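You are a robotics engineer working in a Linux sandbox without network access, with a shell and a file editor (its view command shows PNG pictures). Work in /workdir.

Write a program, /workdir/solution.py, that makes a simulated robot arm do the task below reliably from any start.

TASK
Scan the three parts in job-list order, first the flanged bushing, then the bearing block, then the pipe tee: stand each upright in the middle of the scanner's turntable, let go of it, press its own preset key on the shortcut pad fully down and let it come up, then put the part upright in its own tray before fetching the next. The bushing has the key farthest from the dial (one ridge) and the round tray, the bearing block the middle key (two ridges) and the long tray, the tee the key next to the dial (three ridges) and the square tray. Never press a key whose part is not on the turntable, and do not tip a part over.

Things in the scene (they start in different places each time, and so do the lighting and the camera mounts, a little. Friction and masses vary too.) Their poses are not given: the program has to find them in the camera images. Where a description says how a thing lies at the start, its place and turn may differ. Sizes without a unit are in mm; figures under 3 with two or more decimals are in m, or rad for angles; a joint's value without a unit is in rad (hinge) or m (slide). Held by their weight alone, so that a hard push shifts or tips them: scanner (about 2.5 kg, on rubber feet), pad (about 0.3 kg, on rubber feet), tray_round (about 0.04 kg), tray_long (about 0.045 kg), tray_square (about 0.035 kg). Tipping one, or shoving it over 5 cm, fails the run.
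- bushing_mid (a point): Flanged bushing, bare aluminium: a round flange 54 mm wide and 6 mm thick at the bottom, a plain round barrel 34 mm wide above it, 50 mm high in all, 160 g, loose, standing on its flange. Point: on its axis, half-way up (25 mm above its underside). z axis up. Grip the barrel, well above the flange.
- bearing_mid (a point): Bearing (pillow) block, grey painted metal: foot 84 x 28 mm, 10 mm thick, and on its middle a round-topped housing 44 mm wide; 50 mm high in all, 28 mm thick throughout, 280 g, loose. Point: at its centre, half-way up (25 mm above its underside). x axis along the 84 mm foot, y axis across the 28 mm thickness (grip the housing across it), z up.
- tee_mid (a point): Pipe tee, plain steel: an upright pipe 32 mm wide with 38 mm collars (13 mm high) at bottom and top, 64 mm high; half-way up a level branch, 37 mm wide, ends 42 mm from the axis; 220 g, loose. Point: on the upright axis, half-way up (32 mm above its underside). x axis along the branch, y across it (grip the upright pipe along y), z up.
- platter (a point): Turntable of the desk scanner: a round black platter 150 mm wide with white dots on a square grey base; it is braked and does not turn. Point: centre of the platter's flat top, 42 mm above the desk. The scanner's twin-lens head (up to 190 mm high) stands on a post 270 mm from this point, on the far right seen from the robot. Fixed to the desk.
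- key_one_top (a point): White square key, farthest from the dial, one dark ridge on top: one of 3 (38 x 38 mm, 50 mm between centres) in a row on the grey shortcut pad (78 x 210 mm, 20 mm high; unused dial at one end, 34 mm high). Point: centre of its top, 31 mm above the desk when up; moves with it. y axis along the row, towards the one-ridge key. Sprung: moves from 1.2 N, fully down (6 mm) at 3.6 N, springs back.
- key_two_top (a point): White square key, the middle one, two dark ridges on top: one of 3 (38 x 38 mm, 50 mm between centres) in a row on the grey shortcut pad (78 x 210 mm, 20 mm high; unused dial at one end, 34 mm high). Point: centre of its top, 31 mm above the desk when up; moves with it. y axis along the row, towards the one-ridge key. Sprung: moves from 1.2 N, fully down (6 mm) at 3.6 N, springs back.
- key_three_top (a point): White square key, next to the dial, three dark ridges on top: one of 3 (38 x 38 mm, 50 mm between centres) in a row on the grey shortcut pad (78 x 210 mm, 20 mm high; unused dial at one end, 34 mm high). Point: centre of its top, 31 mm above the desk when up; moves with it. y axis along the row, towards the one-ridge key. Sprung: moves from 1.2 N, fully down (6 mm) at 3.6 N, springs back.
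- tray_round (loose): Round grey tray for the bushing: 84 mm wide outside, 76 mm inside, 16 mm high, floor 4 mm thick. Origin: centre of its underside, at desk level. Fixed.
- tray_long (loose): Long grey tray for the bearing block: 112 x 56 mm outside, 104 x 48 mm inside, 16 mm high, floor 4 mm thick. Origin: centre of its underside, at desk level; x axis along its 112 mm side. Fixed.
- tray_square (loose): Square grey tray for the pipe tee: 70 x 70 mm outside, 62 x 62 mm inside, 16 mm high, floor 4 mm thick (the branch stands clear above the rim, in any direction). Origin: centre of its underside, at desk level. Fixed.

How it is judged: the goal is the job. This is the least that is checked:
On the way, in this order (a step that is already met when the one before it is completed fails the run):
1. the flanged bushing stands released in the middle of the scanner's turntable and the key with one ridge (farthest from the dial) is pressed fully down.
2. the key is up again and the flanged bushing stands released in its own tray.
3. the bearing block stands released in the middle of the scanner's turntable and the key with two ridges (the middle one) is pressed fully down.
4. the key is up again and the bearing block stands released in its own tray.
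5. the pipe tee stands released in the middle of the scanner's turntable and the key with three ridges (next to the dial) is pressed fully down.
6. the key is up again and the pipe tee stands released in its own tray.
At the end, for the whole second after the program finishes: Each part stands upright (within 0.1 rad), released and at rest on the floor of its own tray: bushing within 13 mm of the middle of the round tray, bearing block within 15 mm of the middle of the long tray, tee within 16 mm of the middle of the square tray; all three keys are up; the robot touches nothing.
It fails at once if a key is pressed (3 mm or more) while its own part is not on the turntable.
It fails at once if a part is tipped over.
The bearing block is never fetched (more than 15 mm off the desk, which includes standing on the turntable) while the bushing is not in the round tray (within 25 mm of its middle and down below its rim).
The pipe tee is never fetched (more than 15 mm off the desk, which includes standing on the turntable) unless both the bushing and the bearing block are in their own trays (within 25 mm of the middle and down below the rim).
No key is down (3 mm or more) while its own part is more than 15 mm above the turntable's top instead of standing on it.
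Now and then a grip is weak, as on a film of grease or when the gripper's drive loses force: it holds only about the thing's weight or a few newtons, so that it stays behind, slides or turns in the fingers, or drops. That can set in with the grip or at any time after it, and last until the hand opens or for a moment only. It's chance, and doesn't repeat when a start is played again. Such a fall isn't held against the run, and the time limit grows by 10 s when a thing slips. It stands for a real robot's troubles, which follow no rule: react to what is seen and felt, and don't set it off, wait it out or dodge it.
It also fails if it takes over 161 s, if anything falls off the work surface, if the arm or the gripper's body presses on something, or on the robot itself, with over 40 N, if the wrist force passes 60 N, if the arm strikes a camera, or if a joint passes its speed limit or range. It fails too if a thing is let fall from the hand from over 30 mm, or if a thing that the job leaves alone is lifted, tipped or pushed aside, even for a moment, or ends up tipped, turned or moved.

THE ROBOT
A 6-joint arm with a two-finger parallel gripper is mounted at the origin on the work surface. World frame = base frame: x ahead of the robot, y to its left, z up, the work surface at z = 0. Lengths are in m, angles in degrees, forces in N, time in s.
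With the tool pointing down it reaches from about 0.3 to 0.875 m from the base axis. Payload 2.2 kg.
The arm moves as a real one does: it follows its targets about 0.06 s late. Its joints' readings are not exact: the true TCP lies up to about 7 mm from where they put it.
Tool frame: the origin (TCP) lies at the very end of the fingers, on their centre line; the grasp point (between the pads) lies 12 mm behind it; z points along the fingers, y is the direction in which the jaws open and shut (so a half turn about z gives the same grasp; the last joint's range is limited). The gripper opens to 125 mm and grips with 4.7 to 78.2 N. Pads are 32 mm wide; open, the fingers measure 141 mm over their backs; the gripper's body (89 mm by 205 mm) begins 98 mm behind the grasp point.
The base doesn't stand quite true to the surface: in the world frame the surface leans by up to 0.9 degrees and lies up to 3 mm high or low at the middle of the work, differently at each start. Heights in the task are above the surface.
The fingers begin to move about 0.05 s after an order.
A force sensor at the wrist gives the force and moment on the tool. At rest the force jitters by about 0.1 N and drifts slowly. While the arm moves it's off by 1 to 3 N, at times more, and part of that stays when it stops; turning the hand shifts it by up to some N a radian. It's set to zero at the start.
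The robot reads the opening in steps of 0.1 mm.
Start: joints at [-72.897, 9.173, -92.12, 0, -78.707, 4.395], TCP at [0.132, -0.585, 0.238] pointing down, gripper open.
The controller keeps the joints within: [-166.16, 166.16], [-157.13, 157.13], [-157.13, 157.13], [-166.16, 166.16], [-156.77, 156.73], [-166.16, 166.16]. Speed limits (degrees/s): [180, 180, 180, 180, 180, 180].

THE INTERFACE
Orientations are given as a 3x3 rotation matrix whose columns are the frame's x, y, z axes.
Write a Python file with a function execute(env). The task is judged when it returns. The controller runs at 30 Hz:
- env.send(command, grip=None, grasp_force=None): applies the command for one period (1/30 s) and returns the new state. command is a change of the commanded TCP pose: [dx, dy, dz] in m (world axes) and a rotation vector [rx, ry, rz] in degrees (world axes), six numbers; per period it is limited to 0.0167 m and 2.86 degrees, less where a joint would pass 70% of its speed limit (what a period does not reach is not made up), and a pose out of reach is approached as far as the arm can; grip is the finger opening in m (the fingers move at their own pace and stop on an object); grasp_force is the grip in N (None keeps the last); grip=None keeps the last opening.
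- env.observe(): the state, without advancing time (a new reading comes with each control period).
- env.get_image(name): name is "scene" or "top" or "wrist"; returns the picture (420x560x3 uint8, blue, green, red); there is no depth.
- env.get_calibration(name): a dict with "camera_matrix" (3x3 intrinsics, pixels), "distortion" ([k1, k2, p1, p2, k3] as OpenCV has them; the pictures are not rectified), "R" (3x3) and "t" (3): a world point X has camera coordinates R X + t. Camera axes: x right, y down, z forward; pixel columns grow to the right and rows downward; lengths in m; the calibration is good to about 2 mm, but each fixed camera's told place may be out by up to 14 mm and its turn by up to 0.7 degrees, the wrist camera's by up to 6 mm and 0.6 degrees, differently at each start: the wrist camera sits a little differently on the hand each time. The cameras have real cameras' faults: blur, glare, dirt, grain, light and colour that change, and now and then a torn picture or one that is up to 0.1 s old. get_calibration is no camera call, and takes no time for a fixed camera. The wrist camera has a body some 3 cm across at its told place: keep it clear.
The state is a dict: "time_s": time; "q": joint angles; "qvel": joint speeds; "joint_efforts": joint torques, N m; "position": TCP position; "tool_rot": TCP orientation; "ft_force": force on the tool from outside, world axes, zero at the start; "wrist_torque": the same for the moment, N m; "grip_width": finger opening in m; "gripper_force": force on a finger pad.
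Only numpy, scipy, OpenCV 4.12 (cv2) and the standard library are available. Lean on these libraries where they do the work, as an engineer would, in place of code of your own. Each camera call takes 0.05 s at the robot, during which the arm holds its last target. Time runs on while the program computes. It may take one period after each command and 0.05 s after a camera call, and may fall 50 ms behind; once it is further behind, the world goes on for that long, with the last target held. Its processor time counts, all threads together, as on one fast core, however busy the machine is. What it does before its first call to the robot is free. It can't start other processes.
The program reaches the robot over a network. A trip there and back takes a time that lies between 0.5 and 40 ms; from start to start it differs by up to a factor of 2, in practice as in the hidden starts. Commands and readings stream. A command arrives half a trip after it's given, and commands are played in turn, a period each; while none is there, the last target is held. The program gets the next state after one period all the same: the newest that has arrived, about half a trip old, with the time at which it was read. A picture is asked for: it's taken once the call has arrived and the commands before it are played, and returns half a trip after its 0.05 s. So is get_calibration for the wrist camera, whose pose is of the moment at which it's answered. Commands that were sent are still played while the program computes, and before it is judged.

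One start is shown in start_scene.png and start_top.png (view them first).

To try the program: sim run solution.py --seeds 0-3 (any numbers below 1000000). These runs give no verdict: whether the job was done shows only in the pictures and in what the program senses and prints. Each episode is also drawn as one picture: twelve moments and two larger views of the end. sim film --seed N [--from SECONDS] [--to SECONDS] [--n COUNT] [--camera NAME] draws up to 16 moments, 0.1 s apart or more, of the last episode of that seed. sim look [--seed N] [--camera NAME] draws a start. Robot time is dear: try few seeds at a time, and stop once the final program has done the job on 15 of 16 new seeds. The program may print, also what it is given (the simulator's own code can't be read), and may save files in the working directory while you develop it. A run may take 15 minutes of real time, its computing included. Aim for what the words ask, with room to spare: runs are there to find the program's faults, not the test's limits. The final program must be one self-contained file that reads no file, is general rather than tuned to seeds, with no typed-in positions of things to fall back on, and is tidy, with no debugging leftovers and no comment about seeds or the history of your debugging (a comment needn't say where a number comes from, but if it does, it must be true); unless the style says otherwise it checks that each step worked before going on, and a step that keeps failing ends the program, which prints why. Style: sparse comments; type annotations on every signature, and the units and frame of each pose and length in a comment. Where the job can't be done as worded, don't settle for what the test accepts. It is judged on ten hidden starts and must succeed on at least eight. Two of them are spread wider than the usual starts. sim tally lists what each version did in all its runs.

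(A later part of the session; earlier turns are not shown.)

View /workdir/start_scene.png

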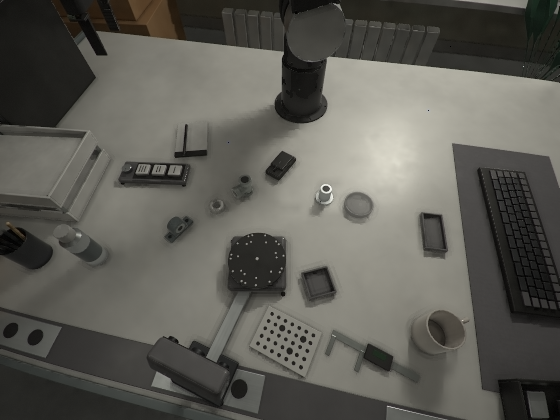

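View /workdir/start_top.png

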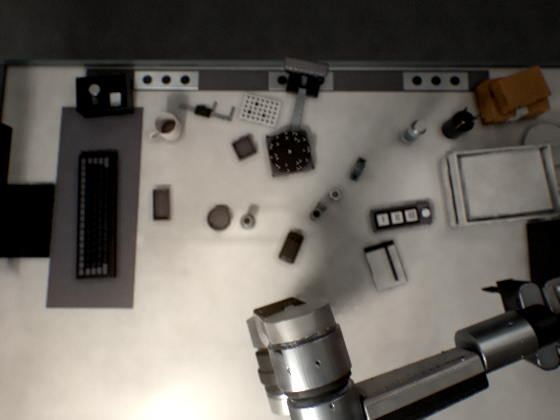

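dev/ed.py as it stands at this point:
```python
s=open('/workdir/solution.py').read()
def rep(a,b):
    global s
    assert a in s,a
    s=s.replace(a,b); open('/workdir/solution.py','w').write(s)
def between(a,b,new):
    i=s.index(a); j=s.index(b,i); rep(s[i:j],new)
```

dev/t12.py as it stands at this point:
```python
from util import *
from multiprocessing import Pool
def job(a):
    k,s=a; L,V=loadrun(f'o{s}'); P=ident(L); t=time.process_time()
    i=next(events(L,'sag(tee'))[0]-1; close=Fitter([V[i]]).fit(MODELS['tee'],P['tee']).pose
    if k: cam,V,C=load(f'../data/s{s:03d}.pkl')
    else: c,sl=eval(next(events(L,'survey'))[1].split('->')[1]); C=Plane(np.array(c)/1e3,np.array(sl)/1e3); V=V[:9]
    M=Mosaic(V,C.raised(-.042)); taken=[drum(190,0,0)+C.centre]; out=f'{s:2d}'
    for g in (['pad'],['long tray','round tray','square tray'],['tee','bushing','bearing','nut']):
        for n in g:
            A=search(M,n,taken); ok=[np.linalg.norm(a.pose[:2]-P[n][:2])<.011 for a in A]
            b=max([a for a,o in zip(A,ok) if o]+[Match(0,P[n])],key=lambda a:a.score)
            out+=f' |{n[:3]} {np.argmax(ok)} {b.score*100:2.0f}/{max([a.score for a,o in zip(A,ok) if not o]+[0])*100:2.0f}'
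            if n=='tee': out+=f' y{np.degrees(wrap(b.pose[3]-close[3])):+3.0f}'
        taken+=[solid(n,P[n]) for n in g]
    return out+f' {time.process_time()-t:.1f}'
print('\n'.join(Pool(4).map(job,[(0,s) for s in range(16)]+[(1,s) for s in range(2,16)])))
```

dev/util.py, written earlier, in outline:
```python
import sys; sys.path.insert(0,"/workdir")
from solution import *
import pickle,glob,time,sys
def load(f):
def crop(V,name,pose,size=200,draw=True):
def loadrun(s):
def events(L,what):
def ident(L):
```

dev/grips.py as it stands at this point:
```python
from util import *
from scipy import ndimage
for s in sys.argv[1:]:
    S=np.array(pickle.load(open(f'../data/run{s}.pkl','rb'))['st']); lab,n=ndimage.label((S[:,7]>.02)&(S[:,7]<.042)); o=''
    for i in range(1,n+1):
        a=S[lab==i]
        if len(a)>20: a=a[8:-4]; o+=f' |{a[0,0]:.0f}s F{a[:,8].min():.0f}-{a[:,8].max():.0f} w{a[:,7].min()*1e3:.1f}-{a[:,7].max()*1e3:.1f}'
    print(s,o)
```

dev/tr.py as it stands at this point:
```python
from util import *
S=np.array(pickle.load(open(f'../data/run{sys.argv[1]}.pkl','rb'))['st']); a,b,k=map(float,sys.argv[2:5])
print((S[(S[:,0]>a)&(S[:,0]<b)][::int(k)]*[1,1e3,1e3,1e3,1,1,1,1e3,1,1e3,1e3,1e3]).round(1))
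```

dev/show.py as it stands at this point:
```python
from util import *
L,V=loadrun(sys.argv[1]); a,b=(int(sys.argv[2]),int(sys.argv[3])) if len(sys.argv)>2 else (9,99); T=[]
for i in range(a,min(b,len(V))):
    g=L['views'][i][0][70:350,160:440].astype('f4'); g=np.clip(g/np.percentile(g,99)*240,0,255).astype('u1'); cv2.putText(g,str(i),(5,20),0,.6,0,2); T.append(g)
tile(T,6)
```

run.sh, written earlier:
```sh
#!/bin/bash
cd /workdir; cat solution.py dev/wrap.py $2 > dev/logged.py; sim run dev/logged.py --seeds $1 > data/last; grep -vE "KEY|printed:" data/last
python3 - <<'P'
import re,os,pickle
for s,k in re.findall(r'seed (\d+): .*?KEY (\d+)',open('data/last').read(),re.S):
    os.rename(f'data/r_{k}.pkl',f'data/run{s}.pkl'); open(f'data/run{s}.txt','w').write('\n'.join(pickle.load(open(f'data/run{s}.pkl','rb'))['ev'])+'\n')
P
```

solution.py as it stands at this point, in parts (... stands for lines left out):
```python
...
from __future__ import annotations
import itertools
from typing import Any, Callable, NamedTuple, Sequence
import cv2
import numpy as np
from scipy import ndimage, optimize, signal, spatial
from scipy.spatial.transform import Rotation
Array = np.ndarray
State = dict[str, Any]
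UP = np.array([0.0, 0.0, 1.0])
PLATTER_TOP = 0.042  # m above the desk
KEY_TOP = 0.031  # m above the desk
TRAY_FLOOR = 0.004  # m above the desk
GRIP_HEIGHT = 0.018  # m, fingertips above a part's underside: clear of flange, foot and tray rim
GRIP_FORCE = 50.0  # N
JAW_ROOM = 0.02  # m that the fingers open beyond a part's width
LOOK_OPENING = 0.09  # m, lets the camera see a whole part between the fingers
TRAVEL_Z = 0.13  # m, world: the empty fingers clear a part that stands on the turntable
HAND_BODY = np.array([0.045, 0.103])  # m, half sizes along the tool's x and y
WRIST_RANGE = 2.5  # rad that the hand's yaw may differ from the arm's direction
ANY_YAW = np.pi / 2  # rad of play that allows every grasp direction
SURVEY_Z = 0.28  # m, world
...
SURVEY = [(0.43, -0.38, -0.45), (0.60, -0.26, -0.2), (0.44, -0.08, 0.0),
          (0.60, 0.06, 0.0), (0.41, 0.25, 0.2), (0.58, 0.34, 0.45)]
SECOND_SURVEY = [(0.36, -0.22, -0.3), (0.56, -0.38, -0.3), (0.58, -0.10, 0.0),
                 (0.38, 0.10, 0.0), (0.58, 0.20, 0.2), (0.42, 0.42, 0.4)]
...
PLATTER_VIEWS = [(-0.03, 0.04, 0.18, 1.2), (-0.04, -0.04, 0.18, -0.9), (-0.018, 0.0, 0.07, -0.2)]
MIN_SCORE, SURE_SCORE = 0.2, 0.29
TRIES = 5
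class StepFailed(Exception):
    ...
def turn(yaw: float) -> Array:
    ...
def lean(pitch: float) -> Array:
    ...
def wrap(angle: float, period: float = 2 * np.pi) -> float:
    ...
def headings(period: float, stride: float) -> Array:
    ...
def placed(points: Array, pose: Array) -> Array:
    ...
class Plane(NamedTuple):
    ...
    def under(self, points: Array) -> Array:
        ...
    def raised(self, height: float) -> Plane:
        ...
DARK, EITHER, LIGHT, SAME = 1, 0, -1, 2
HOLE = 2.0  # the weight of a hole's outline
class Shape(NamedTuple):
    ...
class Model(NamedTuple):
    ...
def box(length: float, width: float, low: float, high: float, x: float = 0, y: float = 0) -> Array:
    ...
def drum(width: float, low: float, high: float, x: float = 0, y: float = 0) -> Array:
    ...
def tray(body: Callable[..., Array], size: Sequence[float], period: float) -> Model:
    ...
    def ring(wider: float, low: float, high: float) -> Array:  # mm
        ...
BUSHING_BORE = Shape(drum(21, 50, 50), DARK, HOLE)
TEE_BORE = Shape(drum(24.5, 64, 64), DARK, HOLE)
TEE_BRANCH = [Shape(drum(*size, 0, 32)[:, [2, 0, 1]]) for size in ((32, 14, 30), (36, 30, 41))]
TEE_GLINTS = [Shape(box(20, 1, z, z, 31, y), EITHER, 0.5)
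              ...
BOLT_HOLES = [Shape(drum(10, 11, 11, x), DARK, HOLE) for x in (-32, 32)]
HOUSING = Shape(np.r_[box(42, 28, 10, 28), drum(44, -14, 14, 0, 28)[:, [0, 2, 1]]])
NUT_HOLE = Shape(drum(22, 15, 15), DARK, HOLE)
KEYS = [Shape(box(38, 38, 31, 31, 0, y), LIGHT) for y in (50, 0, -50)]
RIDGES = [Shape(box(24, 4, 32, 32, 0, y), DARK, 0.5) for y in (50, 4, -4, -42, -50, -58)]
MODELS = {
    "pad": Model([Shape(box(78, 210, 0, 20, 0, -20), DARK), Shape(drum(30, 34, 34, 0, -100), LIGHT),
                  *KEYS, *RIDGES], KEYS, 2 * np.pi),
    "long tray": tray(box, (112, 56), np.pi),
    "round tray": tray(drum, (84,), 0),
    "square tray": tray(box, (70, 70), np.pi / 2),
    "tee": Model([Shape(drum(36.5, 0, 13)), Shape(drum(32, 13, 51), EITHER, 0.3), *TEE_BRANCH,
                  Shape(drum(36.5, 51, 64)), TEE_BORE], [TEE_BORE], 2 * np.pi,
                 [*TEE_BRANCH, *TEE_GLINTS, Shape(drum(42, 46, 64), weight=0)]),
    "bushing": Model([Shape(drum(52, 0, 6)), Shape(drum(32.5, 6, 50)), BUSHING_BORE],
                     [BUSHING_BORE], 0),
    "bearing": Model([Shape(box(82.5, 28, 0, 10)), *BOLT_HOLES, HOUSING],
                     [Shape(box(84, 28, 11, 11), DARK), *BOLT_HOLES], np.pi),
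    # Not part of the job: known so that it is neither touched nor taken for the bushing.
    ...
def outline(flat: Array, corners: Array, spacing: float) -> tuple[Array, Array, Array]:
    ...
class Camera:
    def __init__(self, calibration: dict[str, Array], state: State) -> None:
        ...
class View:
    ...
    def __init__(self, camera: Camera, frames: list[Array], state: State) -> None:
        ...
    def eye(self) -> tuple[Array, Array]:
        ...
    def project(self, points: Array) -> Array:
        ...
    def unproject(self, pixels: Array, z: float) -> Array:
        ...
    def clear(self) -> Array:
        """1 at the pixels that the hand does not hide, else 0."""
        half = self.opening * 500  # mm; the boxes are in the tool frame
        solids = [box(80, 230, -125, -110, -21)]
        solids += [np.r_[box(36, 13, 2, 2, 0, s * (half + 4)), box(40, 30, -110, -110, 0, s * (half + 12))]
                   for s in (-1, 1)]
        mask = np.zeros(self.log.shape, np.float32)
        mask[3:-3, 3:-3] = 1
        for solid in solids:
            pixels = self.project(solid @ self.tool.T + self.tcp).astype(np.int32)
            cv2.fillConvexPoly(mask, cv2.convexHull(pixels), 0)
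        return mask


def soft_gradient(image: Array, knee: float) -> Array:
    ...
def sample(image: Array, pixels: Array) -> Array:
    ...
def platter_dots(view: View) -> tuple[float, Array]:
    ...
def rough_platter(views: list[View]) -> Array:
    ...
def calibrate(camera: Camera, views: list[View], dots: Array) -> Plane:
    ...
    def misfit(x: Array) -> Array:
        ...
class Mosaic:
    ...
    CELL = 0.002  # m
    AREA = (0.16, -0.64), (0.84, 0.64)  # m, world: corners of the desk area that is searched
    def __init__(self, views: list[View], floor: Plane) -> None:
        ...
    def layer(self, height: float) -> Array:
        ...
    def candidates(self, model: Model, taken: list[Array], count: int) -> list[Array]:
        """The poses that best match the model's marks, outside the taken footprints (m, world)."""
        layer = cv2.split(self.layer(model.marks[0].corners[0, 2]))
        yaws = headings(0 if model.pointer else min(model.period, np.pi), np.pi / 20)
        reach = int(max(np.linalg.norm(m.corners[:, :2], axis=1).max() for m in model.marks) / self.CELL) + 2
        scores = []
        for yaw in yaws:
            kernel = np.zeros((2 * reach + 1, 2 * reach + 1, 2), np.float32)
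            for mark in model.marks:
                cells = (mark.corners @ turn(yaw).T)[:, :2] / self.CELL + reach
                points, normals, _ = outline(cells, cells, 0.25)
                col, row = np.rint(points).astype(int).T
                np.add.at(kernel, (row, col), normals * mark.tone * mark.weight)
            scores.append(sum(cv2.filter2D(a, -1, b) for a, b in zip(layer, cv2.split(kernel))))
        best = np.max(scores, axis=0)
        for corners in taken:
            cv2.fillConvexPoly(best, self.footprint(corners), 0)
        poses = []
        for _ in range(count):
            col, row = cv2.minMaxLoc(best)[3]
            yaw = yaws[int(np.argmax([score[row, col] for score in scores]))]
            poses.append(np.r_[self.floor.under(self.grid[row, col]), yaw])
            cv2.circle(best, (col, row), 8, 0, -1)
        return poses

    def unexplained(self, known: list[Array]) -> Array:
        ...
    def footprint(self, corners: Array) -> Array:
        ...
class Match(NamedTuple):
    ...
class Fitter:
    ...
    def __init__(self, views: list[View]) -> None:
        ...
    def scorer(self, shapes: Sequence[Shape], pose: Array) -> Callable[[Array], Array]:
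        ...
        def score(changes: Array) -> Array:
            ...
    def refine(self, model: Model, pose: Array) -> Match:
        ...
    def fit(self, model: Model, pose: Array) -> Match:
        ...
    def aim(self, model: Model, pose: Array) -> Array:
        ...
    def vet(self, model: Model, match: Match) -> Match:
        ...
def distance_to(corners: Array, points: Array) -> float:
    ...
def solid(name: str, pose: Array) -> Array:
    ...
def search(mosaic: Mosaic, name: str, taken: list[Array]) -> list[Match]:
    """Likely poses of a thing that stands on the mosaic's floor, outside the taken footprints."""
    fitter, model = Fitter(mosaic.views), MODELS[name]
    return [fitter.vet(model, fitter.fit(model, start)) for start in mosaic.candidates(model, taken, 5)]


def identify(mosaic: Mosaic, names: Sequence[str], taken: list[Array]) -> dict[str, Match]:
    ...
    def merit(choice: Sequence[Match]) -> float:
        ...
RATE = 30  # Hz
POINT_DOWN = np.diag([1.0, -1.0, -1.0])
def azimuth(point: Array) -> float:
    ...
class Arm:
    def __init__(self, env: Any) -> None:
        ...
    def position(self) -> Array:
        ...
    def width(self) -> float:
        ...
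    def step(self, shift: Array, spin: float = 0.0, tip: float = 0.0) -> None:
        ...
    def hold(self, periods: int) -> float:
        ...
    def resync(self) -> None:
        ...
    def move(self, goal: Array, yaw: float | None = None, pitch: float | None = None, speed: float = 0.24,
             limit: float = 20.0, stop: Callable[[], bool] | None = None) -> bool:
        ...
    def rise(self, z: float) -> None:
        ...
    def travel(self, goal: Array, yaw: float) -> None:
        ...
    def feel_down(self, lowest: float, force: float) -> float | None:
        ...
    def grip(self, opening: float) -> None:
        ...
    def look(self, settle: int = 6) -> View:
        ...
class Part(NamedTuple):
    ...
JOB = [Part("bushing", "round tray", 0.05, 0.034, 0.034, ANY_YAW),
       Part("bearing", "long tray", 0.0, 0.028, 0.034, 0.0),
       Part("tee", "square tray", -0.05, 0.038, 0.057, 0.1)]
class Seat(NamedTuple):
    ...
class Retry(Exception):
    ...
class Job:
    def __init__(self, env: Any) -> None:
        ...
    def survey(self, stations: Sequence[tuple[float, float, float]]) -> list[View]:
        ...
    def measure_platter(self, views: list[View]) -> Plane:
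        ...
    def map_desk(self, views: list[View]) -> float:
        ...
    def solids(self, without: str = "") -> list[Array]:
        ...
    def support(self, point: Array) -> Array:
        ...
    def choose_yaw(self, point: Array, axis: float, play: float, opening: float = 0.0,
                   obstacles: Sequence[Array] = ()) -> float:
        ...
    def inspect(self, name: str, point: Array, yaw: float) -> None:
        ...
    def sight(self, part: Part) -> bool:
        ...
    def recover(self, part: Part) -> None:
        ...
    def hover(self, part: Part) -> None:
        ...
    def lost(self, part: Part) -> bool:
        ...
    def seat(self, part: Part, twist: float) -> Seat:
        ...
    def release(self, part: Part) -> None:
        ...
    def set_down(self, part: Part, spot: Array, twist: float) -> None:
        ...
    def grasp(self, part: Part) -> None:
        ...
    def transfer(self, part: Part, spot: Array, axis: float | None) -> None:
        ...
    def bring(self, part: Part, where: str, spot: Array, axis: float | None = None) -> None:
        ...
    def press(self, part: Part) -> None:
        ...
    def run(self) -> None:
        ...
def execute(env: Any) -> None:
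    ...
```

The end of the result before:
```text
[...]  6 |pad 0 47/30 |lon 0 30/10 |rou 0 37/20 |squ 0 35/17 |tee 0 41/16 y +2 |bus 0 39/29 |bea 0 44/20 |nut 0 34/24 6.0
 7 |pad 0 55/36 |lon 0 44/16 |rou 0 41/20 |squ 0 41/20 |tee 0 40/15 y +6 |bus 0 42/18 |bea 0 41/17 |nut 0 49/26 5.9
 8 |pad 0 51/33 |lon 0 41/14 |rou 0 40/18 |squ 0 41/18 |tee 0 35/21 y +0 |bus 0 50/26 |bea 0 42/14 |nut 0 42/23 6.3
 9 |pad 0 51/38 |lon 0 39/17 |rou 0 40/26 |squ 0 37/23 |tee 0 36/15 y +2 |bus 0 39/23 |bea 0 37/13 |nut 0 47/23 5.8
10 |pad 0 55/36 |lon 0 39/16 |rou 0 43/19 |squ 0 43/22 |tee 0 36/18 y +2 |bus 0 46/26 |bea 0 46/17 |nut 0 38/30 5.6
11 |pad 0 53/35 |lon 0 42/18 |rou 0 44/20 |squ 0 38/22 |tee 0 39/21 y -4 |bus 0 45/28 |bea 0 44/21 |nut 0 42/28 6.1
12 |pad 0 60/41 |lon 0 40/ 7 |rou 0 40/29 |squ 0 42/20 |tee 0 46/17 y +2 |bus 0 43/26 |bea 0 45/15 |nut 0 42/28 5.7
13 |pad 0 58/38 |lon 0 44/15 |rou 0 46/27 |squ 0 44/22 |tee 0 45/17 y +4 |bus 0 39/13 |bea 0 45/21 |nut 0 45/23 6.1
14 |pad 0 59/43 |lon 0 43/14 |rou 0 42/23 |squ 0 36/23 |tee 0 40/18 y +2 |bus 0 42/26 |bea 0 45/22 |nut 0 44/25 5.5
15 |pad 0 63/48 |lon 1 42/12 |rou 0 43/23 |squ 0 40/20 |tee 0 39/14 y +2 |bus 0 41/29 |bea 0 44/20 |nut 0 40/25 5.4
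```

```bash
cd /workdir/dev; python3 - <<'E'
from ed import *
between("        scores = []\n        for yaw in yaws:","        best = np.max(scores",'''        holes = [mark for mark in model.marks if mark.weight == HOLE]

        def response(marks: list[Shape], yaw: float) -> Array:  # yaw in rad
            kernel = np.zeros((2 * reach + 1, 2 * reach + 1, 2), np.float32)
            for mark in marks:
                cells = (mark.corners @ turn(yaw).T)[:, :2] / self.CELL + reach
                points, normals, _ = outline(cells, cells, 0.25)
                np.add.at(kernel, tuple(np.rint(points).astype(int).T[::-1]), normals * mark.tone)
            return np.maximum(sum(cv2.filter2D(a, -1, b) for a, b in zip(layer, cv2.split(kernel))), 0)

        scores = [response(model.marks, yaw) * (response(holes, yaw) if holes else 1) for yaw in yaws]
''')
rep("cv2.circle(best, (col, row), 8, 0, -1)","cv2.circle(best, (col, row), min(reach, 18), 0, -1)")
rep("box(80, 230, -125, -110, -21)","box(80, 230, -125, -110, -19)")
rep("mosaic.candidates(model, taken, 5)","mosaic.candidates(model, taken, 6)")
E
OMP_NUM_THREADS=1 python3 t12.py; cat > t13.py <<'E'
from util import *
T=[]
for s in range(16):
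    L,V=loadrun(f'o{s}'); P=ident(L); i=next(events(L,'sag(tee'))[0]-1; close=Fitter([V[i]]).fit(MODELS['tee'],P['tee']).pose
    T.append(crop([V[i]],'tee',close,260))
    if s==4:
        for F in (Fitter([V[i]]),Fitter(V[:9])): print(np.array([F.scorer(MODELS['tee'].pointer,np.r_[close[:3],np.radians(y)])(np.zeros((1,4)))[0] for y in range(0,360,10)]).round(2),np.degrees([close[3],P['tee'][3]]))
tile(T,6)
E
python3 t13.py
```

View /workdir/pics/m0.png

```text
 0 |pad 0 55/39 |lon 0 35/26 |rou 0 43/20 |squ 0 43/21 |tee 0 40/15 y +0 |bus 0 44/22 |bea 1 40/20 |nut 0 40/26 6.2
 1 |pad 0 61/45 |lon 0 34/28 |rou 0 39/22 |squ 0 39/20 |tee 0 47/15 y +0 |bus 0 41/17 |bea 0 50/14 |nut 0 38/24 5.7
 2 |pad 0 46/30 |lon 0 34/21 |rou 0 41/20 |squ 0 35/21 |tee 0 33/17 y -4 |bus 0 43/22 |bea 0 36/18 |nut 0 33/20 6.6
 3 |pad 0 49/32 |lon 0 42/15 |rou 0 43/18 |squ 0 38/21 |tee 0 40/18 y -6 |bus 0 43/31 |bea 0 49/20 |nut 0 42/23 6.5
 4 |pad 0 52/32 |lon 0 39/14 |rou 0 42/19 |squ 0 43/26 |tee 0 35/18 y+16 |bus 0 45/29 |bea 0 38/19 |nut 0 47/24 5.8
 5 |pad 0 57/40 |lon 0 41/18 |rou 0 45/26 |squ 0 43/23 |tee 0 48/16 y +0 |bus 0 38/13 |bea 0 48/20 |nut 0 40/30 6.1
 6 |pad 0 45/25 |lon 0 31/23 |rou 0 36/20 |squ 0 34/18 |tee 0 38/16 y +0 |bus 0 36/24 |bea 0 43/19 |nut 0 33/24 6.7
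 7 |pad 0 57/37 |lon 0 42/23 |rou 0 41/21 |squ 0 42/20 |tee 0 37/16 y +4 |bus 0 41/13 |bea 0 41/19 |nut 0 47/27 6.3
 8 |pad 0 50/34 |lon 0 42/23 |rou 0 40/18 |squ 0 39/19 |tee 0 34/20 y +4 |bus 0 48/28 |bea 0 41/22 |nut 0 40/24 6.8
 9 |pad 0 51/36 |lon 0 40/18 |rou 0 40/26 |squ 0 38/26 |tee 0 33/21 y +2 |bus 0 37/18 |bea 1 35/22 |nut 0 45/23 6.3
10 |pad 0 56/37 |lon 0 41/21 |rou 0 40/21 |squ 0 38/18 |tee 0 38/18 y +0 |bus 0 45/25 |bea 1 45/20 |nut 0 38/28 5.9
11 |pad 0 55/37 |lon 0 43/19 |rou 0 43/20 |squ 0 38/22 |tee 0 36/20 y -2 |bus 0 45/25 |bea 0 46/23 |nut 0 41/26 6.5
12 |pad 0 60/40 |lon 0 39/15 |rou 0 39/28 |squ 0 40/21 |tee 0 45/19 y +2 |bus 0 43/12 |bea 0 42/22 |nut 0 40/15 6.1
13 |pad 0 55/37 |lon 0 43/19 |rou 0 44/25 |squ 0 44/20 |tee 0 43/18 y +4 |bus 0 38/13 |bea 1 45/23 |nut 0 44/21 6.7
14 |pad 0 58/41 |lon 0 43/19 |rou 0 43/23 |squ 0 35/21 |tee 0 44/21 y +2 |bus 0 42/22 |bea 0 45/21 |nut 0 43/23 6.3
15 |pad 0 60/45 |lon 0 42/29 |rou 0 42/23 |squ 0 38/20 |tee 0 38/15 y +2 |bus 0 43/11 |bea 0 46/19 |nut 0 40/25 5.9
 2 |pad 0 46/30 |lon 0 33/16 |rou 0 40/20 |squ 0 35/20 |tee 0 32/20 y -2 |bus 0 43/21 |bea 0 36/21 |nut 0 35/22 6.4
 3 |pad 0 53/33 |lon 0 41/17 |rou 0 44/18 |squ 0 37/20 |tee 0 38/22 y -6 |bus 0 44/33 |bea 0 49/22 |nut 0 43/23 6.8
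 4 |pad 0 52/34 |lon 0 37/17 |rou 0 44/20 |squ 0 41/20 |tee 0 37/18 y +2 |bus 0 44/32 |bea 0 37/23 |nut 0 48/27 6.6
 5 |pad 0 57/42 |lon 0 43/ 8 |rou 0 44/27 |squ 0 41/22 |tee 0 49/15 y +0 |bus 0 39/23 |bea 0 48/22 |nut 0 40/32 6.1
 6 |pad 0 47/30 |lon 0 30/11 |rou 0 37/20 |squ 0 35/17 |tee 0 42/16 y +4 |bus 0 38/30 |bea 0 44/22 |nut 0 34/24 7.3
 7 |pad 0 55/36 |lon 0 44/17 |rou 0 41/20 |squ 0 41/20 |tee 0 39/15 y +6 |bus 0 43/18 |bea 0 41/24 |nut 0 49/26 6.3
 8 |pad 0 51/33 |lon 0 41/14 |rou 0 39/19 |squ 0 41/18 |tee 0 35/20 y +0 |bus 0 50/27 |bea 0 42/22 |nut 0 42/23 7.1
 9 |pad 0 51/38 |lon 0 39/17 |rou 0 40/26 |squ 0 37/23 |tee 0 36/16 y +4 |bus 0 39/24 |bea 0 37/20 |nut 0 47/23 6.6
10 |pad 0 55/36 |lon 0 39/27 |rou 0 43/19 |squ 0 43/20 |tee 0 36/18 y +2 |bus 0 46/26 |bea 0 46/21 |nut 0 38/30 6.3
11 |pad 0 54/35 |lon 0 42/19 |rou 0 44/21 |squ 0 39/22 |tee 0 38/21 y -4 |bus 0 45/28 |bea 0 44/23 |nut 0 42/28 6.7
12 |pad 0 60/41 |lon 0 40/16 |rou 0 40/29 |squ 0 42/20 |tee 0 46/19 y +2 |bus 0 42/26 |bea 0 44/13 |nut 0 42/28 6.3
13 |pad 0 58/38 |lon 0 44/15 |rou 0 46/27 |squ 0 44/22 |tee 0 45/17 y +4 |bus 0 38/18 |bea 0 45/23 |nut 0 45/23 6.9
14 |pad 0 59/43 |lon 0 43/14 |rou 0 42/24 |squ 0 37/23 |tee 0 40/19 y +2 |bus 0 41/26 |bea 0 45/21 |nut 0 44/25 6.0
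15 |pad 0 63/48 |lon 1 42/12 |rou 0 43/23 |squ 0 40/20 |tee 0 40/20 y +2 |bus 0 40/29 |bea 0 44/23 |nut 0 40/25 6.6
[-0.    0.01  0.01  0.01  0.    0.   -0.01 -0.01 -0.01 -0.01 -0.01  0.    0.01 -0.    0.02  0.02  0.03  0.04  0.04  0.07  0.07  0.07  0.05  0.04  0.02  0.01 -0.03 -0.03 -0.02 -0.01 -0.   -0.01 -0.
 -0.   -0.01 -0.01] [198.         193.70557138]
[ 0.   -0.   -0.   -0.01 -0.    0.    0.01  0.03  0.02  0.03  0.01 -0.01 -0.01  0.01  0.01  0.01  0.04  0.06  0.02  0.08  0.12  0.09  0.1   0.08  0.04  0.02  0.02  0.03  0.04  0.05  0.04  0.03  0.04
  0.02  0.01  0.  ] [198.         193.70557138]
```

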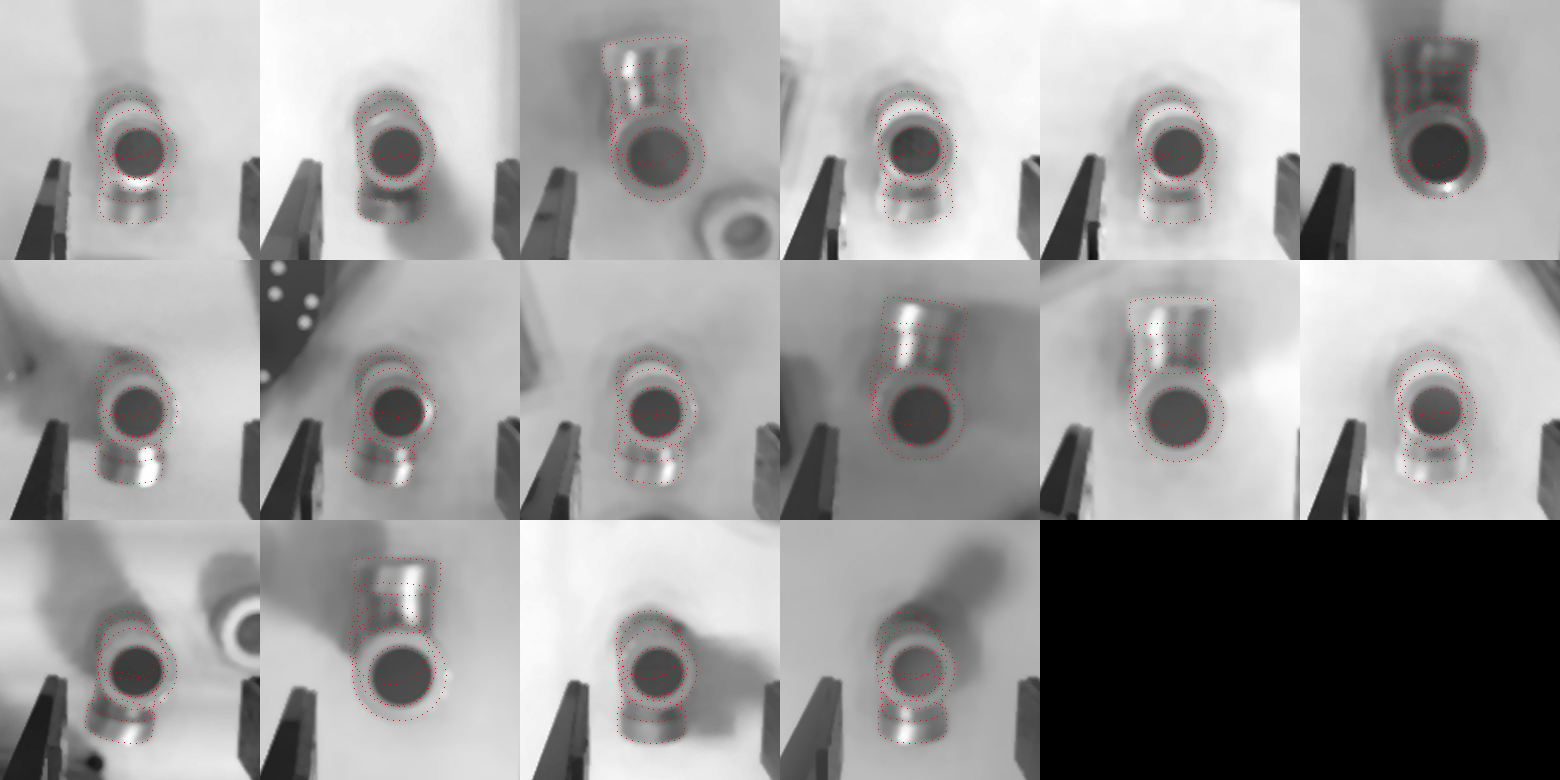

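```bash
cd /workdir/dev; ./run.sh 16-19 | grep -v drawn;  python3 grips.py 16 17 18 19; cut -c1-170 ../data/run16.txt | tail -52
```

```text
seed 16: ran (104.35 s, 11.8 s of it while the program computed)
  peaks (forces smoothed over 0.04 s; joint_speed as a share of its limit): {'wrist_N': 13.6, 'joint_speed': 0.52}
    Taking the bearing to the turntable: the fingers did not close on it squarely.
    Taking the bearing to the turntable: the fingers did not close on it squarely.
    Taking the bearing to the turntable: the fingers did not close on it squarely.
    Taking the bearing to the turntable: the fingers did not close on it squarely.
    Taking the bearing to the turntable: the fingers did not close on it squarely.
    Stopped: the bearing could not be brought to the turntable.
seed 17: ran (125.16 s, 5.53 s of it while the program computed)
  peaks (forces smoothed over 0.04 s; joint_speed as a share of its limit): {'wrist_N': 15.0, 'joint_speed': 0.59}
    All three parts are scanned and in their trays.
seed 18: ran (117.37 s, 5.51 s of it while the program computed)
  peaks (forces smoothed over 0.04 s; joint_speed as a share of its limit): {'wrist_N': 15.47, 'joint_speed': 0.57}
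    All three parts are scanned and in their trays.
seed 19: ran (130.79 s, 5.67 s of it while the program computed)
  peaks (forces smoothed over 0.04 s; joint_speed as a share of its limit): {'wrist_N': 15.39, 'joint_speed': 0.57}
    Taking the bearing to the long tray: it slipped as it was lifted.
    All three parts are scanned and in their trays.
4 run
16  |53s F50-50 w32.7-32.7 |71s F50-50 w32.7-32.7
17  |37s F50-50 w32.8-32.8 |53s F50-50 w32.7-32.8 |68s F49-49 w27.9-28.0 |85s F50-50 w27.9-27.9 |98s F50-50 w36.2-36.2 |116s F50-50 w36.2-36.2
18  |35s F13-50 w32.7-33.2 |51s F13-50 w32.7-33.2 |64s F50-50 w27.9-27.9 |81s F50-50 w27.9-27.9 |92s F50-50 w36.2-36.2 |110s F50-50 w36.2-36.2
19  |36s F47-50 w32.7-32.8 |55s F50-50 w32.7-32.7 |68s F50-50 w27.9-27.9 |86s F11-13 w27.8-28.0 |93s F50-50 w27.9-27.9 |105s F50-50 w36.2-36.2 |123s F50-50 w36.2-36.2
  17.1-  17.1 v8 calibrate() -> ([637.4, 66.2, 45.0],[-4.9, -7.7])
  18.2-  19.8 v8 feel_down(0.0310 2.5000) -> 0.0404
  10.7-  20.7 v8 measure_platter() -> ([637.4, 66.2, 40.4],[-4.9, -7.7])
  20.7-  20.7 v8 identify() -> pad:0.57@[526.3, -284.5, 1.7, 183.5]
  20.7-  20.7 v8 identify() -> round tray:0.38@[323.3, 315.5, -1.9, 0.0] long tray:0.40@[667.2, 258.2, -3.2, 413.8] square tray:0.40@[455.3, 413.2, -3.3, 66.3]
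  20.7-  20.7 v8 identify() -> nut:0.39@[508.0, -134.0, 0.6, 0.0] bushing:0.41@[403.0, -166.3, 1.4, 0.0] bearing:0.26@[380.5, 187.0, -1.2, 274.9] tee:0.46@[649.5, -183.8,
  20.7-  20.7 v8 map_desk() -> 0.2582
  36.9-  36.9 v14 identify() -> pad:0.57@[526.3, -284.5, 1.7, 186.7]
  36.9-  36.9 v14 identify() -> round tray:0.38@[322.5, 315.0, -1.9, 0.0] long tray:0.40@[667.2, 258.5, -3.2, 413.8] square tray:0.40@[454.7, 413.0, -3.3, 58.1]
  36.9-  36.9 v14 identify() -> nut:0.41@[507.5, -134.0, 0.6, 0.0] bushing:0.43@[403.0, -166.2, 1.4, 0.0] bearing:0.24@[306.5, -299.7, 2.8, 1874.8] tee:0.46@[649.4, -183.
  36.9-  36.9 v14 map_desk() -> 0.2367
  45.4-  45.4 v15 refine([667.2, 258.5, -3.2, 413.8]) -> 0.41@[667.7, 258.7, -3.2, 410.4]
  47.2-  47.2 v16 refine([454.7, 413.0, -3.3, 58.1]) -> 0.43@[455.2, 412.2, -3.3, 58.1]
  48.8-  48.8 v17 refine([322.5, 315.0, -1.9, 0.0]) -> 0.44@[321.0, 315.5, -1.9, 0.0]
  51.3-  51.3 v18 fit([403.0, -166.2, 1.4, 0.0]) -> 0.34@[403.5, -166.2, 1.4, 0.0]
  48.8-  53.3 v18 grasp(bushing) -> None
  54.4-  54.7 v19 seat(bushing 0.3600) -> ([-1.0, 1.0, -18.0],-0.0000,0.0000)
  57.3-  57.6 v20 seat(bushing 0.3600) -> ([-1.0, 0.0, -18.0],-0.0000,0.0000)
  58.5-  59.2 v20 feel_down(0.0544 3.0000) -> 0.0591
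  57.3-  60.8 v20 set_down(bushing [637.4, 66.2, 40.4] 0.3600) -> None
  61.2-  61.2 v21 fit([637.2, 66.0, 40.4, 0.0]) -> 0.58@[637.4, 68.0, 40.4, 0.0]
  48.8-  61.2 v21 transfer(bushing [637.4, 66.2, 40.4] None) -> None
  63.1-  63.1 v22 refine([526.3, -284.5, 1.7, 186.7]) -> 0.53@[526.6, -284.0, 1.7, 184.3]
  64.1-  65.0 v22 feel_down(0.0223 1.0000) -> 0.0316
  65.0-  65.5 v22 feel_down(0.0163 5.0000) -> 0.0257
  61.2-  67.9 v22 press(bushing) -> None
  69.7-  69.7 v23 fit([637.4, 68.0, 40.4, 0.0]) -> 0.59@[637.4, 67.7, 40.4, 0.0]
  67.9-  71.2 v23 grasp(bushing) -> None
  71.8-  72.1 v24 seat(bushing 0.3600) -> ([1.0, 1.0, -16.0],-0.0020,0.0000)
  75.3-  75.6 v25 seat(bushing 0.3600) -> ([-1.0, 0.0, -20.0],0.0020,0.0000)
  76.6-  77.5 v25 feel_down(0.0161 3.0000) -> 0.0200
  75.3-  79.2 v25 set_down(bushing [321.0, 315.5, 2.1] 0.3600) -> None
  79.6-  79.6 v26 fit([321.3, 315.4, 2.1, -180.0]) -> 0.55@[322.3, 316.9, 2.1, -180.0]
  67.9-  79.6 v26 transfer(bushing [321.0, 315.5, 2.1] None) -> None
  82.7-  82.7 v27 fit([306.5, -299.7, 2.9, 1874.8]) -> 0.25@[303.5, -296.5, 2.9, 1911.1]
  86.9-  86.9 v28 fit([303.5, -296.5, 2.9, 1911.1]) -> 0.23@[303.0, -295.5, 2.9, 1911.1]
  91.0-  91.0 v29 fit([303.0, -295.5, 2.9, 1911.1]) -> 0.24@[303.8, -296.5, 2.9, 1903.9]
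  95.2-  95.2 v30 fit([303.8, -296.5, 2.9, 1903.9]) -> 0.23@[303.1, -295.5, 2.9, 1916.0]
  99.3-  99.3 v31 fit([303.1, -295.5, 2.9, 1916.0]) -> 0.24@[303.6, -296.5, 2.9, 1908.7]
```

```bash
cd /workdir/dev; python3 -c "
from util import *
L,V=loadrun(16); tile([g[:350] for g,_ in L['views'][:9]],3,'m1')"; grep -A14 "press(bearing" ../data/run19.txt; python3 tr.py 19 85.3 91 4; python3 show.py 19 26 34; grep "seat(bear" ../data/run17.txt
```

View /workdir/pics/m1.png

View /workdir/pics/m0.png

```text
  74.4-  81.7 v25 press(bearing) -> None
  84.1-  84.1 v26 fit([607.7, 11.1, 39.2, 1660.8]) -> 0.56@[607.7, 11.1, 39.2, 1668.1]
  81.7-  85.6 v26 grasp(bearing) -> None
  86.2-  86.5 v27 seat(bearing 3.1416) -> ([-1.0, 0.0, -44.0],0.0260,0.0000)
  86.5-  86.9 v28 seat(bearing 3.1416) -> ([-1.0, 0.0, -44.0],0.0260,0.0000)
  87.2-  89.4 v28 feel_down(0.0532 3.0000) -> None
  86.5-  91.0 v28 set_down(bearing [607.7, 11.1, 39.2] 3.1416) -> None
  91.6-  91.6 v29 fit([607.7, 11.1, 39.2, 1668.1]) -> 0.57@[608.7, 11.1, 39.2, 1663.2]
  91.0-  93.2 v29 grasp(bearing) -> None
  93.8-  94.1 v30 seat(bearing 3.1416) -> ([0.0, 0.0, -18.0],-0.0000,0.0000)
  96.3-  96.7 v31 seat(bearing 3.1416) -> ([0.0, 1.0, -18.0],-0.0000,0.0000)
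  97.7-  98.6 v31 feel_down(0.0168 3.0000) -> 0.0201
  96.3- 100.3 v31 set_down(bearing [496.0, 270.0, 2.8] 3.1416) -> None
 100.7- 100.7 v32 fit([495.8, 269.4, 2.8, 3216.4]) -> 0.47@[496.3, 269.4, 2.8, 3209.1]
  91.0- 100.7 v32 transfer(bearing [496.0, 270.0, 2.8] 0.0748) -> None
[[  85.3  607.5   11.2   56.9    0.1   -0.2   -0.4   48.     0.    -1.2   12.7    7. ]
 [  85.4  608.    11.    57.2   -0.    -0.1   -0.    34.9    0.   -19.   -12.6   -7.8]
 [  85.6  607.7   11.    57.    -0.6    0.    -0.3   27.9   50.    29.9  143.1    2.7]
 [  85.7  607.7   11.    57.1   -0.2   -0.1   -0.9   28.    13.5    5.8  104.6    6.4]
 [  85.8  607.5   10.9   59.6    1.2    0.2   -1.5   28.    10.7   18.7 -268.2  -11.6]
 [  86.   606.5   10.9   69.4   -0.7   -0.2   -0.8   28.    10.7  -23.2  121.     4.9]
 [  86.1  607.8   11.    80.    -0.6   -0.2   -0.2   27.9   10.7  -22.4  163.4   -7.6]
 [  86.2  608.3   11.    83.1   -0.2    0.1    0.8   27.8   10.7   26.6   95.8   -1.1]
 [  86.6  608.3   11.    82.8    0.4   -0.1    0.7   27.9   10.7    2.6  -41.5   -4. ]
 [  87.   608.3   11.    82.5    1.    -0.1    0.6   27.9   10.7    1.  -197.7  -11.3]
 [  87.2  608.3   11.    82.3    0.8    0.1    0.9   27.9   10.7   17.5 -255.6   -9.3]
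 [  87.3  608.3   11.    81.9    0.5   -0.1    0.8   27.9   10.7   -4.   -98.6  -26.7]
 [  87.4  608.3   11.    81.9    0.6   -0.4    0.6   27.9   10.7  -66.3 -118.5   -2.6]
 [  87.6  608.3   11.1   81.1    0.3    0.     0.9   27.9   10.7   -9.9  -45.7  -13.1]
 [  87.7  608.5   11.2   79.2   -0.9   -0.1    1.2   27.9   10.7  -29.2  305.3   -1.9]
 [  87.8  608.7   11.2   77.    -1.1   -0.3    1.    28.    10.7  -47.4  295.3   -0.7]
 [  88.   608.7   11.2   74.7   -1.2   -0.2    1.3   28.    10.7  -28.2  320.9  -11.8]
 [  88.1  608.7   11.2   72.7   -1.    -0.4    1.2   28.    10.7  -41.2  327.2   -7.4]
 [  88.2  608.7   11.2   70.6   -1.1   -0.2    1.3   28.    10.7  -40.4  339.2   -9.6]
 [  88.4  608.7   11.2   68.6   -1.2   -0.4    1.    28.    10.7  -23.6  332.7   13.8]
 [  88.5  608.8   11.2   66.6   -1.1   -0.3    1.    28.    10.7  -26.7  318.1   -4.1]
 [  88.6  608.8   11.2   64.6   -1.1   -0.     1.3   28.    10.7  -39.4  296.8    7.1]
 [  88.8  608.8   11.2   62.6   -1.    -0.     1.3   28.    10.7  -27.4  283.4   -3.8]
 [  88.9  608.8   11.2   60.6   -0.9    0.1    1.    28.    10.7  -25.4  288.8  -13.3]
 [  89.   608.8   11.2   58.6   -0.9   -0.3    1.2   28.    10.7  -27.1  276.5    4.2]
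 [  89.2  608.8   11.2   56.6   -0.6   -0.4    0.9   28.    10.7  -31.6  275.5   -2.6]
 [  89.3  608.8   11.2   54.6   -0.6   -0.3    1.    28.    10.7  -20.3  269.8   -6.3]
 [  89.4  608.8   11.2   52.6   -1.1   -0.1    1.2   28.    10.7  -29.5  248.1  -17.1]
 [  89.6  608.8   11.2   51.5   -0.3   -0.4   -0.7   28.    10.7  -24.5   51.     6. ]
 [  89.7  608.8   11.2   51.6   -0.3   -0.3   -1.    28.    10.7   -3.2   56.9   -4.7]
 [  89.8  608.9   11.2   52.4    0.    -0.1    0.2   44.3    0.     0.2   18.8  -13.6]
 [  90.   608.6   11.2   52.6    0.1   -0.2    0.1   47.7    0.     1.5   21.2    2.2]
 [  90.1  608.5   11.2   52.7   -0.    -0.2   -0.1   47.9    0.     1.2   27.1   -2.9]
 [  90.2  608.2   11.1   53.     0.2   -0.3   -0.1   48.     0.    -2.5  -15.5   -0.5]
 [  90.4  606.7   11.    58.6   -0.1   -0.1   -1.5   48.     0.   -14.    33.2   -9.9]
 [  90.5  608.1   11.1   76.6   -0.    -0.3   -0.8   48.     0.    -5.7    9.    12. ]
 [  90.6  609.4   11.2  100.    -0.9   -0.1    0.5   48.     0.   -19.5   27.6    3.3]
 [  90.8  610.1   11.2  119.9    0.1    0.7    0.8   48.     0.   -15.2   24.3    0.7]
 [  90.9  609.8   11.2  129.8    0.    -0.     1.2   48.     0.   -12.6   23.7   -7.2]]
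  68.9-  69.2 v22 seat(bearing -0.0000) -> ([0.0, 1.0, -16.0],-0.0020,0.0000)
  71.1-  71.4 v23 seat(bearing -0.0000) -> ([0.0, 1.0, -16.0],-0.0020,0.0000)
  85.2-  85.5 v27 seat(bearing -0.0000) -> ([0.0, 1.0, -16.0],-0.0020,0.0000)
  89.4-  89.7 v28 seat(bearing -0.0000) -> ([-1.0, 0.0, -20.0],0.0020,0.0000)
```

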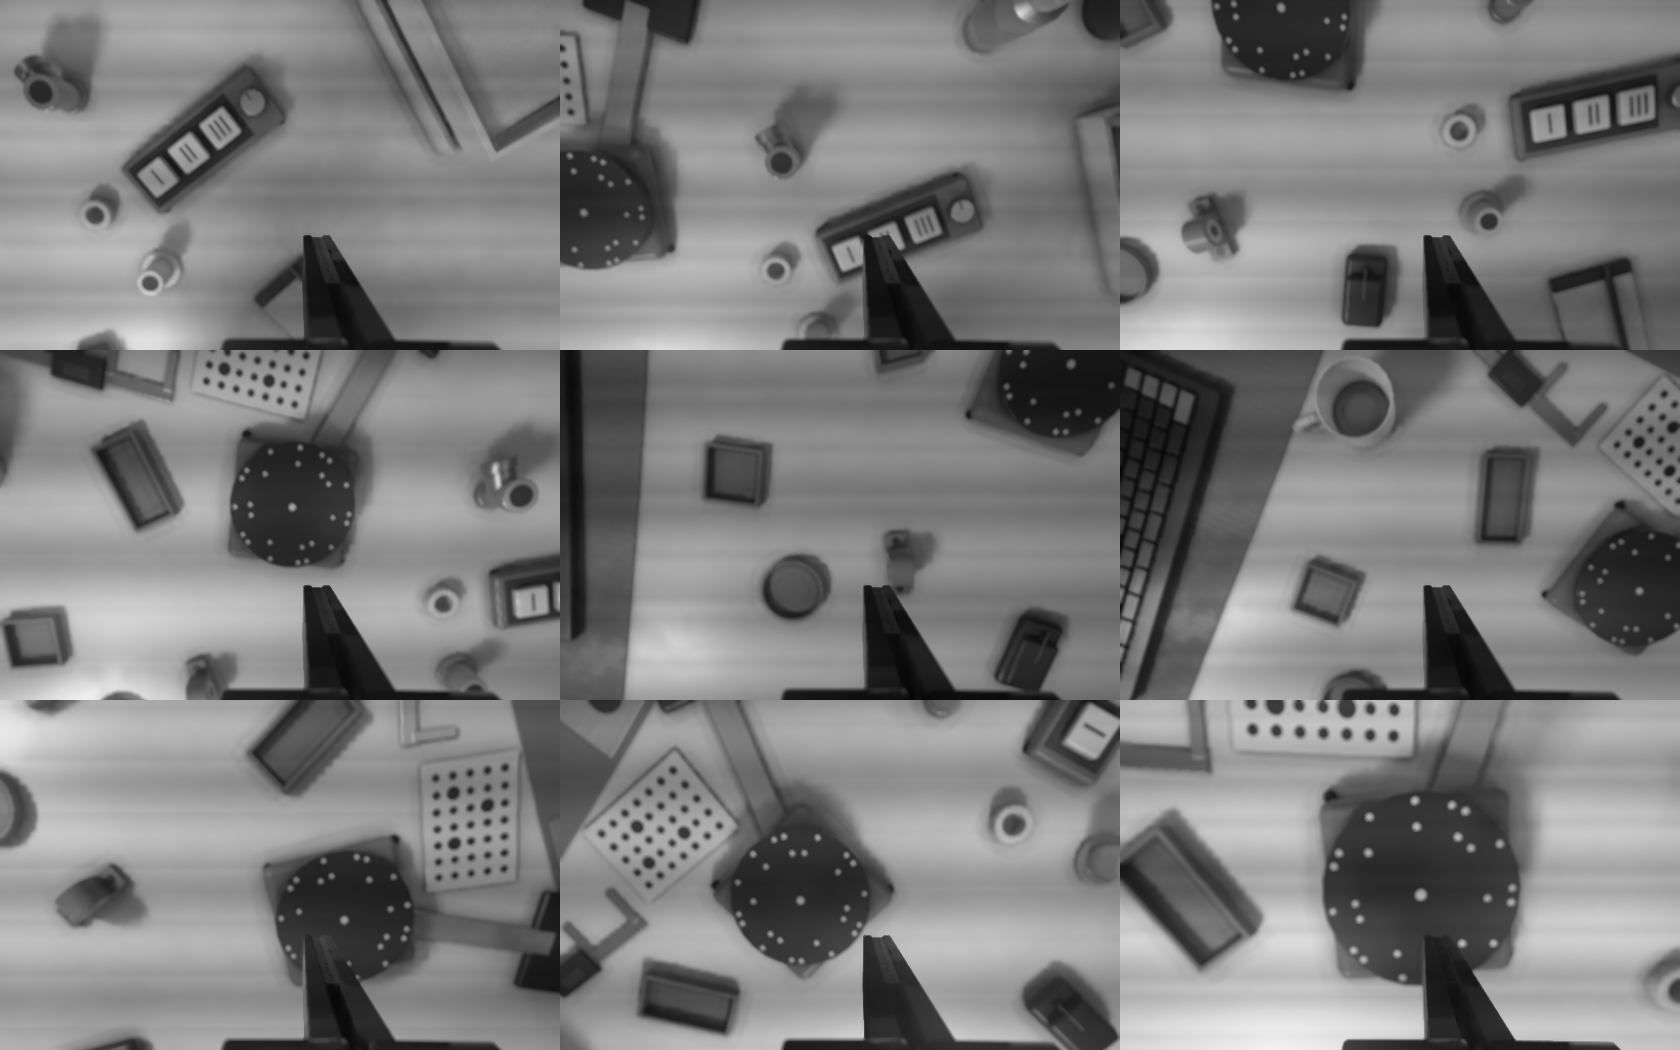

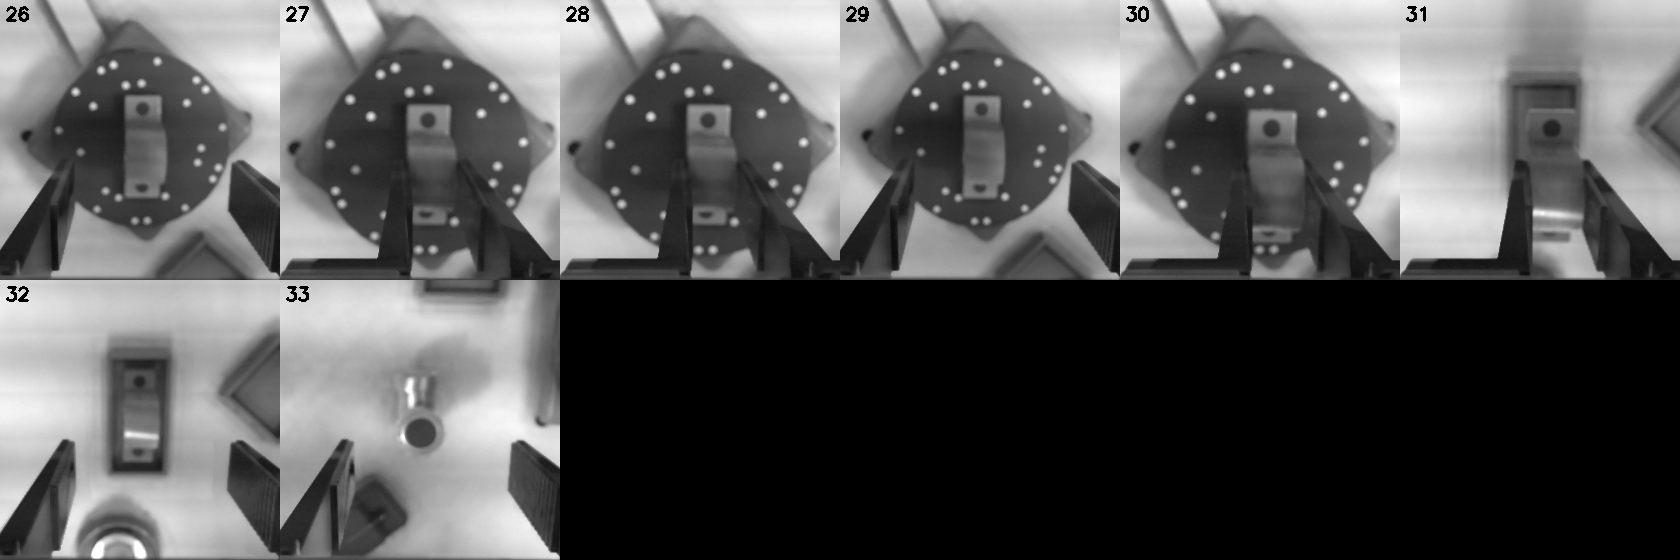

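```bash
cd /workdir/dev; for s in 16 17 18 19; do cp ../data/run$s.pkl ../data/runo$s.pkl; done; cat > t14.py <<'E'
from util import *
L,V=loadrun('o16'); m=MODELS['bearing']; T=[]
for p in ([.3805,.187,-.0012,.275],[.3065,-.2997,.0028,1.875]):
    F=Fitter(V[:15]); r=F.fit(m,np.array(p)); print(r,F.vet(m,r).score)
    for i,v in enumerate(V[:15]):
        u=v.project(r.pose[:3])
        if 0<u[0]<560 and 0<u[1]<340:
            print(i,[Fitter([v]).scorer([s if j==k else s._replace(weight=0) for j,s in enumerate(m.shapes)],r.pose)(np.zeros((1,4)))[0].round(2).item() for k in range(4)])
            T+=[crop([v],'bearing',r.pose,280)]
tile(T,6)
E
python3 t14.py
```

View /workdir/pics/m0.png

```text
Match(score=0.35369332216637417, pose=array([ 0.3827    ,  0.1878    , -0.0012    ,  0.28712121])) 0.3007605576543087
2 [0.26, 0.1, 0.09, 0.26]
3 [0.16, 0.0, 0.05, 0.14]
4 [0.22, 0.0, 0.11, 0.16]
6 [0.25, -0.01, 0.07, 0.23]
9 [0.25, 0.22, 0.0, 0.08]
11 [0.27, 0.0, 0.0, 0.16]
12 [0.26, 0.25, 0.1, 0.26]
13 [0.15, 0.0, 0.07, 0.1]
14 [0.31, 0.08, 0.07, 0.22]
Match(score=0.28196753518979895, pose=array([ 0.3065, -0.2997,  0.0028,  1.875 ])) 0.23389793913693957
0 [0.22, 0.0, 0.07, 0.19]
2 [0.27, 0.07, 0.11, 0.15]
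9 [0.22, 0.09, 0.1, 0.09]
```

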